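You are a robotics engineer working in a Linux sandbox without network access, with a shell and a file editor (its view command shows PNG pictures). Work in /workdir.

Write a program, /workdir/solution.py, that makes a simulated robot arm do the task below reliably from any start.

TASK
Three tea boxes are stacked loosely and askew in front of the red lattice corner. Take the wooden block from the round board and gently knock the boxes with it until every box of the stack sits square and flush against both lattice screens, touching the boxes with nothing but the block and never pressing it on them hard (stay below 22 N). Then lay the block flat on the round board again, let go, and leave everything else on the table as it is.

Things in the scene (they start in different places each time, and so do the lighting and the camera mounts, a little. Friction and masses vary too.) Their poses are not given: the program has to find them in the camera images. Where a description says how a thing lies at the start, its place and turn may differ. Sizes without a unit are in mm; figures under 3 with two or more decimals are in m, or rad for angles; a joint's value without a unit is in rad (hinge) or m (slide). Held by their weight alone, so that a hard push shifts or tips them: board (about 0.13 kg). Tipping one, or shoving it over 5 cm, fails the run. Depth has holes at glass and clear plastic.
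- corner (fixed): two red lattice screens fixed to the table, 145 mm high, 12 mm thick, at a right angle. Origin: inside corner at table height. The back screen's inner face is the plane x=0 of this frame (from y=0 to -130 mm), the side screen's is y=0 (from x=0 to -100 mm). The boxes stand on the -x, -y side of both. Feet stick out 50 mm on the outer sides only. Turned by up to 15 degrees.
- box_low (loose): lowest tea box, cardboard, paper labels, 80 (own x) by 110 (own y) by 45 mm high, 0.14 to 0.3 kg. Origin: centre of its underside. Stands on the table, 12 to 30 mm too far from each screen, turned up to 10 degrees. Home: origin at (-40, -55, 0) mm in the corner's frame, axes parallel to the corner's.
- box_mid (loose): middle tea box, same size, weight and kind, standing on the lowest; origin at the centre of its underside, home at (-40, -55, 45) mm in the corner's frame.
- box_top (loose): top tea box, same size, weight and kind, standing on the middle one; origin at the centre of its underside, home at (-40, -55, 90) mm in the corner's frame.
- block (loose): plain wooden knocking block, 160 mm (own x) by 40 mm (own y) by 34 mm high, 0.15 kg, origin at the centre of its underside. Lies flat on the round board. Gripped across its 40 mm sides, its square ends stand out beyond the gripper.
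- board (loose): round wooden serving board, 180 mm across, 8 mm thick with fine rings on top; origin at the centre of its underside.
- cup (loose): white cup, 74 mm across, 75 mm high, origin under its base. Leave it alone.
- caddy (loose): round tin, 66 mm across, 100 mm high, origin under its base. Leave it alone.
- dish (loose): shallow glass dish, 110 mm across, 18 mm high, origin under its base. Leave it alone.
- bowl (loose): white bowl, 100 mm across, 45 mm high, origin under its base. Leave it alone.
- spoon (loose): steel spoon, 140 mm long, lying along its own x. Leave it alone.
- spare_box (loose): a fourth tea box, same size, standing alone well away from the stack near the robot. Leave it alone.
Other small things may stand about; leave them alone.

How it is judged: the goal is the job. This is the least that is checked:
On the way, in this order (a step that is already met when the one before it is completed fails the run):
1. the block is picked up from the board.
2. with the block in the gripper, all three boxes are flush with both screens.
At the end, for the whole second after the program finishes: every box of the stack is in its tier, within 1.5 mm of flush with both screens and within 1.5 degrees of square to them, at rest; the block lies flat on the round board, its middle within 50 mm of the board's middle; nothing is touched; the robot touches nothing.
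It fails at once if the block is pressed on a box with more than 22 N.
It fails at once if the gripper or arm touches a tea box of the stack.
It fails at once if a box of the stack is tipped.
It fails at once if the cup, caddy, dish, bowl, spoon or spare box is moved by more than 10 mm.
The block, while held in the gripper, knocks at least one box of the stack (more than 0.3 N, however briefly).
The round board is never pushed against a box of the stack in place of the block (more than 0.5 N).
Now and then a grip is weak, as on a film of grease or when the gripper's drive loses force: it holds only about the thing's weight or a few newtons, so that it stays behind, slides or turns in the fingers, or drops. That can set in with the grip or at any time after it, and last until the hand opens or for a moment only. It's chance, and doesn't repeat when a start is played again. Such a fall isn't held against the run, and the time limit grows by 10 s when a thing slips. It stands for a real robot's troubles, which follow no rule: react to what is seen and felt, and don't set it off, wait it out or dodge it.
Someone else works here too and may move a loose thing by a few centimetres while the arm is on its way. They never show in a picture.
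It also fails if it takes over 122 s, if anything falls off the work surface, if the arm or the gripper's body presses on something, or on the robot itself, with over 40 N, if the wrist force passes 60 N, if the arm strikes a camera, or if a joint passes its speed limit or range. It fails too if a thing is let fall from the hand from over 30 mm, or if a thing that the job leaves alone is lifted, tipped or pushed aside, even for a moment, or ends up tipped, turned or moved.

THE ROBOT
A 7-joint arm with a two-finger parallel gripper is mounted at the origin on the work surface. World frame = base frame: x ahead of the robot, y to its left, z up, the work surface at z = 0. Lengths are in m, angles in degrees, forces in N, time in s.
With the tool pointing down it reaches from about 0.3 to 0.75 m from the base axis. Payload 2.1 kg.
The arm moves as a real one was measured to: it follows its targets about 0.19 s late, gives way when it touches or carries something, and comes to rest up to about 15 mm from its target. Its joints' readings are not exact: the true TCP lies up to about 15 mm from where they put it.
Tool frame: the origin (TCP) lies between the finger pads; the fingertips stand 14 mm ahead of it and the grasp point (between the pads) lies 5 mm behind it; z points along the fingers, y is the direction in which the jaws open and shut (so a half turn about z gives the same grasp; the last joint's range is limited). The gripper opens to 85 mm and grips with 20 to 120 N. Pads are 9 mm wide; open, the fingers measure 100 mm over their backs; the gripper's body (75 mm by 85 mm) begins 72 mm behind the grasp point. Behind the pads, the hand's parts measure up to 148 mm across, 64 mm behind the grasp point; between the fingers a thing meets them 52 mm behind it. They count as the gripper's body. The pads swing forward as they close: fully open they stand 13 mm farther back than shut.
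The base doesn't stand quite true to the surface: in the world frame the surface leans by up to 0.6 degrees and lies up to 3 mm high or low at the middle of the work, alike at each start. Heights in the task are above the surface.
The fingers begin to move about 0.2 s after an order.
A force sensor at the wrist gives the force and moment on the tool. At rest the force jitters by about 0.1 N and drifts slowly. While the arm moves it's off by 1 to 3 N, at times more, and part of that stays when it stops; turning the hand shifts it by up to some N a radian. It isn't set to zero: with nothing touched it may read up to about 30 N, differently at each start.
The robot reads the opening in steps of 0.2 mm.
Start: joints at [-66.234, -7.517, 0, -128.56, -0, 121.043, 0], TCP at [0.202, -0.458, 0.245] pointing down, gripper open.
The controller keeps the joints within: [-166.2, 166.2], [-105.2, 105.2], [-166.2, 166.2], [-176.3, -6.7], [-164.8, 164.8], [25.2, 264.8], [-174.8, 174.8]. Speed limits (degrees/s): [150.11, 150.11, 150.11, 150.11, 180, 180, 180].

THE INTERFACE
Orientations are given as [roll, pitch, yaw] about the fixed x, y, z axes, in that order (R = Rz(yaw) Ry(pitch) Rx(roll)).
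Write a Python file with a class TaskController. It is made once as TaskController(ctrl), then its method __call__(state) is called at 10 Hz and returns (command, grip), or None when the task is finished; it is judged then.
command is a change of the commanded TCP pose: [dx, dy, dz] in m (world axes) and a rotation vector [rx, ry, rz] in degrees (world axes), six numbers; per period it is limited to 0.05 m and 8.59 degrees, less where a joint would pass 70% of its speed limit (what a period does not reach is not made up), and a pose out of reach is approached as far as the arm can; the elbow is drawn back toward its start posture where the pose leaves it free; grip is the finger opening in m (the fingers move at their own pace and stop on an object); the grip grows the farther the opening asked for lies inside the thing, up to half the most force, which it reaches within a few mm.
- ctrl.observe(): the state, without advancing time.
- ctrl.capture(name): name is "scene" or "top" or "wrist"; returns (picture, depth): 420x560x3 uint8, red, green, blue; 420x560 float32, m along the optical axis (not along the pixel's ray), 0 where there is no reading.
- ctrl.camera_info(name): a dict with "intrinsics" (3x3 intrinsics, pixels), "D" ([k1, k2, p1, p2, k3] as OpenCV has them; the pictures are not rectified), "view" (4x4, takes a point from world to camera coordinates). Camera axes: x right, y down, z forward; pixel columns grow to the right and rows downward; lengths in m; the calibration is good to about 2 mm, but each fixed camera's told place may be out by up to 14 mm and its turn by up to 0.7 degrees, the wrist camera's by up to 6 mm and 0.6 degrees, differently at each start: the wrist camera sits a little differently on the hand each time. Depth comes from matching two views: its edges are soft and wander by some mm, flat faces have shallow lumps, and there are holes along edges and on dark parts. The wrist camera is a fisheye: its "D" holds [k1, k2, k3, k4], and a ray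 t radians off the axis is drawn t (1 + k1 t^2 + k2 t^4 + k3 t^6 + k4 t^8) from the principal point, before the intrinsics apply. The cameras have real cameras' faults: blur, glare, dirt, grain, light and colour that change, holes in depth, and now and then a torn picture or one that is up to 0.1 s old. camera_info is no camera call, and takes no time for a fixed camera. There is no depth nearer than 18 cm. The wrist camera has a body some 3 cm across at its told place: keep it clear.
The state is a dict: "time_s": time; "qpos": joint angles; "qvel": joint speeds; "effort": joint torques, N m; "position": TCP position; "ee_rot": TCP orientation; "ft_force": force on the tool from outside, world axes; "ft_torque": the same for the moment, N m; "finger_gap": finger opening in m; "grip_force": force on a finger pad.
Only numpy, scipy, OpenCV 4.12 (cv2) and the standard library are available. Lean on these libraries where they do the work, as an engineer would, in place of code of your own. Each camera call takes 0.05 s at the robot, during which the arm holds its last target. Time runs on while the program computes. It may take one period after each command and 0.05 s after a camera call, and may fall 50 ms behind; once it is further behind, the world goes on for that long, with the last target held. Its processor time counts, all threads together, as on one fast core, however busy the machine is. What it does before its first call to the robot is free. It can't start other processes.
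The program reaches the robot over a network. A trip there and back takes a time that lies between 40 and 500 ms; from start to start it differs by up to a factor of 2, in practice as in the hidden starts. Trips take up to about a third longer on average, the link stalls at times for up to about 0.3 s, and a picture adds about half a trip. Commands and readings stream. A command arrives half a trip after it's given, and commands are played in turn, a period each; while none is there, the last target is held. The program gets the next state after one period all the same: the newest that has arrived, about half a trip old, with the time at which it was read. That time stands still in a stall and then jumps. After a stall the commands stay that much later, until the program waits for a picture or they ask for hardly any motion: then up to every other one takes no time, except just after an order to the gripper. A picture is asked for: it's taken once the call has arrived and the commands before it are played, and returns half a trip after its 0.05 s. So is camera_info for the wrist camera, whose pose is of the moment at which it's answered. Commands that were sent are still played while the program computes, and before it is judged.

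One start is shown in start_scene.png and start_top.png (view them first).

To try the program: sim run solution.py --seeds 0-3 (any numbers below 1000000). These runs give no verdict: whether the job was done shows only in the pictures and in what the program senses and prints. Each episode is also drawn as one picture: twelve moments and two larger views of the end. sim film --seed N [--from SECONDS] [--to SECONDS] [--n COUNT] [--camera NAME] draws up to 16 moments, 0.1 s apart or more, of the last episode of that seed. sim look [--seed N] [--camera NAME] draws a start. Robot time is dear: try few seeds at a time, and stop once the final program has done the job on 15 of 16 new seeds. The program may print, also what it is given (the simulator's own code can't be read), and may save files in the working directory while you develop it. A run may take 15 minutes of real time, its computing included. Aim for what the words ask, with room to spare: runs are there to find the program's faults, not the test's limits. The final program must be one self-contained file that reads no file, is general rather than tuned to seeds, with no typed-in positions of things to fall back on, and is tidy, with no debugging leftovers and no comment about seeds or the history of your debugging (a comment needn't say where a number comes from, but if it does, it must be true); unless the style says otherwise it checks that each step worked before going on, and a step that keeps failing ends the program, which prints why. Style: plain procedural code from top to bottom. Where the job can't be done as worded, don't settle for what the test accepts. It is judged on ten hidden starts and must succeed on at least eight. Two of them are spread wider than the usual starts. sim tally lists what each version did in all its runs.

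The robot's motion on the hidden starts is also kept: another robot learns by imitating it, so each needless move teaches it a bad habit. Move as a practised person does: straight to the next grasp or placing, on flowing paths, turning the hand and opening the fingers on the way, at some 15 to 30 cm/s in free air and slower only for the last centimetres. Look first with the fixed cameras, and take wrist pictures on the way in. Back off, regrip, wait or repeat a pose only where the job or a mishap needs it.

View /workdir/start_scene.png

View /workdir/start_top.png

```bash
cd /workdir; ls -la; sim --help; sim run --help; nproc; python3 -c "import matplotlib; print(1)"
```

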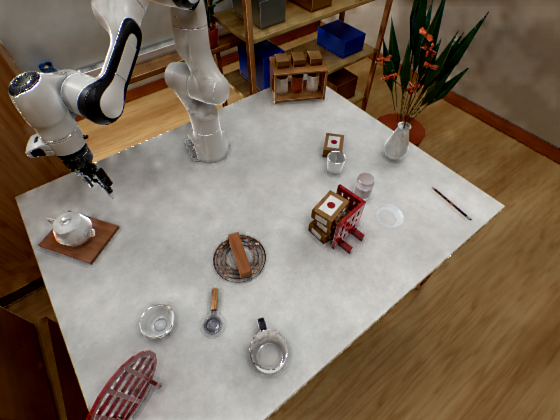

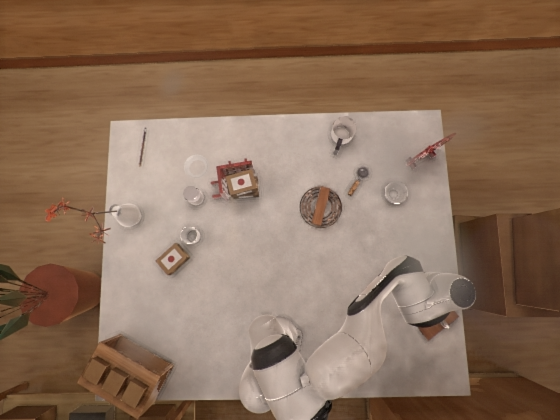

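```text
total 612
drwxr-xr-x  3 agent agent   4096 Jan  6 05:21 .
drwxr-xr-x 23 root  root    4096 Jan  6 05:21 ..
drwxr-xr-x  2 agent agent   4096 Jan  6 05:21 pics
-rw-r--r--  1 agent agent 338385 Jan  1  1970 start_scene.png
-rw-r--r--  1 agent agent 271008 Jan  1  1970 start_top.png
usage: sim [-h] {run,look,film,tally} ...

positional arguments:
  {run,look,film,tally}

options:
  -h, --help            show this help message and exit
usage: sim run [-h] [--seeds SEEDS] [--film] program

positional arguments:
  program

options:
  -h, --help     show this help message and exit
  --seeds SEEDS
  --film
4
Traceback (most recent call last):
  File "<string>", line 1, in <module>
    import matplotlib; print(1)
    ^^^^^^^^^^^^^^^^^
ModuleNotFoundError: No module named 'matplotlib'
```

```bash
cd /workdir; mkdir -p dev data; cat > dev/grab.py <<'E'
import numpy as np, pickle, time, os
class TaskController:
    def __init__(s, ctrl):
        s.c=ctrl
    def __call__(s, st):
        d={'st':st}
        for n in ('scene','top','wrist'):
            d[n]=[s.c.capture(n) for _ in range(2)]
            d[n+'_info']=s.c.camera_info(n)
            print(n, s.c.observe()['time_s'])
        k=len(os.listdir('/workdir/data'))
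        pickle.dump(d,open('/workdir/data/g%d_%d.pkl'%(k,os.getpid()),'wb'))
        print(k,os.getpid(),st)
        for n in ('scene','top','wrist'): print(d[n+'_info'])
        return None
E
time sim run dev/grab.py --seeds 0; sim look --help; sim film --help; ls data pics; sim tally
```

```text
seed 0: ran (4.42 s)
  peaks (forces smoothed over 0.04 s; joint_speed as a share of its limit): {'wrist_N': 0.1, 'joint_speed': 0.0}
  printed:
    scene 0.8
    top 1.7417
    wrist 2.9833
    0 871 {'time_s': 0.0, 'qpos': array([-6.62335121e+01, -7.52487245e+00,  1.84458888e-03, -1.28532441e+02,
           -4.90706103e-06,  1.21048089e+02,  1.05229444e-03]), 'qvel': array([-0.16267829, -0.08563783, -0.14320714, -0.03024748,  0.0738942 ,
            0.25553155,  0.08428193]), 'effort': array([ -0.16251961, -26.20887315,  -0.29370394,  23.06036933,
             0.69081206,   2.35310878,  -0.06416504]), 'position': array([ 0.20161379, -0.45780608,  0.24561146]), 'ee_rot': array([ 1.79999755e+02, -4.05209438e-02, -6.62327330e+01]), 'ft_force': array([  3.7882641 ,   7.16749071, -11.99830291]), 'ft_torque': array([ 0.21577958, -0.00827955,  0.06120782]), 'grip_force': 0.0, 'finger_gap': 0.08534399999999999}
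    {'intrinsics': array([[321.72,   0.  , 279.5 ],
           [  0.  , 321.72, 209.5 ],
           [  0.  ,   0.  ,   1.  ]]), 'D': array([0., 0., 0., 0., 0.]), 'view': array([[ 0.61073399,  0.79175902,  0.01102927, -0.28880922],
           [ 0.65228403, -0.49515376, -0.57388876, -0.27960056],
           [-0.44892041,  0.35768759, -0.81885899,  1.4431032 ],
           [ 0.        ,  0.        ,  0.        ,  1.        ]])}
    {'intrinsics': array([[339.99875,   0.     , 275.39625],
           [  0.     , 339.955  , 213.56875],
           [  0.     ,   0.     ,   1.     ]]), 'D': array([-0.04981,  0.05189, -0.00034,  0.00079, -0.01515]), 'view': array([[-0.01297368, -0.99989923, -0.00576269, -0.02438882],
           [-0.98239725,  0.01382024, -0.18629183,  0.5159016 ],
           [ 0.1863527 ,  0.00324436, -0.98247755,  1.361037  ],
           [ 0.        ,  0.        ,  0.        ,  1.        ]])}
    {'intrinsics': array([[186.375 ,   0.    , 279.5   ],
           [  0.    , 186.4625, 209.5   ],
           [  0.    ,   0.    ,   1.    ]]), 'D': array([-0.0129, -0.0052,  0.    ,  0.    ]), 'view': array([[ 9.14943360e-01,  4.03582001e-01, -4.64969567e-04,
            -2.31091886e-02],
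           [ 3.89433448e-01, -8.82564227e-01,  2.63480503e-01,
            -5.17113012e-01],
           [ 1.05925623e-01, -2.41250811e-01, -9.64664609e-01,
             2.76804871e-01],
           [ 0.00000000e+00,  0.00000000e+00,  0.00000000e+00,
             1.00000000e+00]])}
1 run
usage: sim look [-h] [--seed SEED] [--camera CAMERA]

options:
  -h, --help       show this help message and exit
  --seed SEED
  --camera CAMERA
usage: sim film [-h] [--seed SEED] [--from START] [--to STOP] [--n N]
                [--camera CAMERA]

options:
  -h, --help       show this help message and exit
  --seed SEED
  --from START
  --to STOP
  --n N
  --camera CAMERA
data:
g0_871.pkl

pics:
version 1, dev/grab.py: 1 runs, on seeds 0; peak wrist force 0 N, highest fall 0 mm, largest shift of a thing to be left alone 0 mm
The program as it stands hasn't run.

real	0m7.204s
user	0m0.018s
sys	0m0.011s
```

```bash
cd /workdir; sim run dev/grab.py --seeds 1-7 | grep -E "^seed|scene|top |wrist " ; ls data pics; python3 -c "import cv2,scipy,numpy,sys;print(cv2.__version__,scipy.__version__,numpy.__version__,sys.version)"
cat > dev/v.py <<'E'
import pickle,glob,cv2,numpy as np
fs=sorted(glob.glob('data/g*.pkl'))
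def proj(info,p):
    V=info['view'];K=info['intrinsics'];q=V[:3,:3]@p+V[:3,3];return (K@(q/q[2]))[:2]
for cam in ('scene','top'):
    rows=[]
    for f in fs:
        d=pickle.load(open(f,'rb'));im,dp=d[cam][0]
        u,v=proj(d[cam+'_info'],np.array([.53,.03,0.03])).astype(int)
        c=im[max(v-65,0):v+65,u-120:u+120]
        rows.append(cv2.resize(c[...,::-1],(840,455),interpolation=cv2.INTER_CUBIC))
    cv2.imwrite(f'dev/{cam}.png',np.vstack([np.hstack(rows[i:i+2]) for i in range(0,8,2)]))
E
python3 dev/v.py
```

View /workdir/dev/top.png

View /workdir/dev/scene.png

```text
seed 1: ran (4.11 s)
    scene 0.725
    top 1.5833
    wrist 2.6833
seed 2: ran (3.64 s)
    scene 0.6167
    top 1.325
    wrist 2.2417
seed 3: ran (4.2 s)
    scene 0.7583
    top 1.6417
    wrist 2.775
seed 4: ran (3.67 s)
    scene 0.6083
    top 1.3333
    wrist 2.2667
seed 5: ran (3.68 s)
    scene 0.625
    top 1.35
    wrist 2.2833
seed 6: ran (3.73 s)
    scene 0.6417
    top 1.3667
    wrist 2.3167
seed 7: ran (4.7 s)
    scene 0.8833
    top 1.9083
    wrist 3.25
data:
g0_871.pkl
g1_1234.pkl
g2_1238.pkl
g3_1240.pkl
g4_1239.pkl
g5_2674.pkl
g6_2680.pkl
g7_2677.pkl

pics:
4.12.0 1.16.1 2.3.5 3.13.15 (main, Aug  5 2026, 12:25:43) [GCC 15.3.0]
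```

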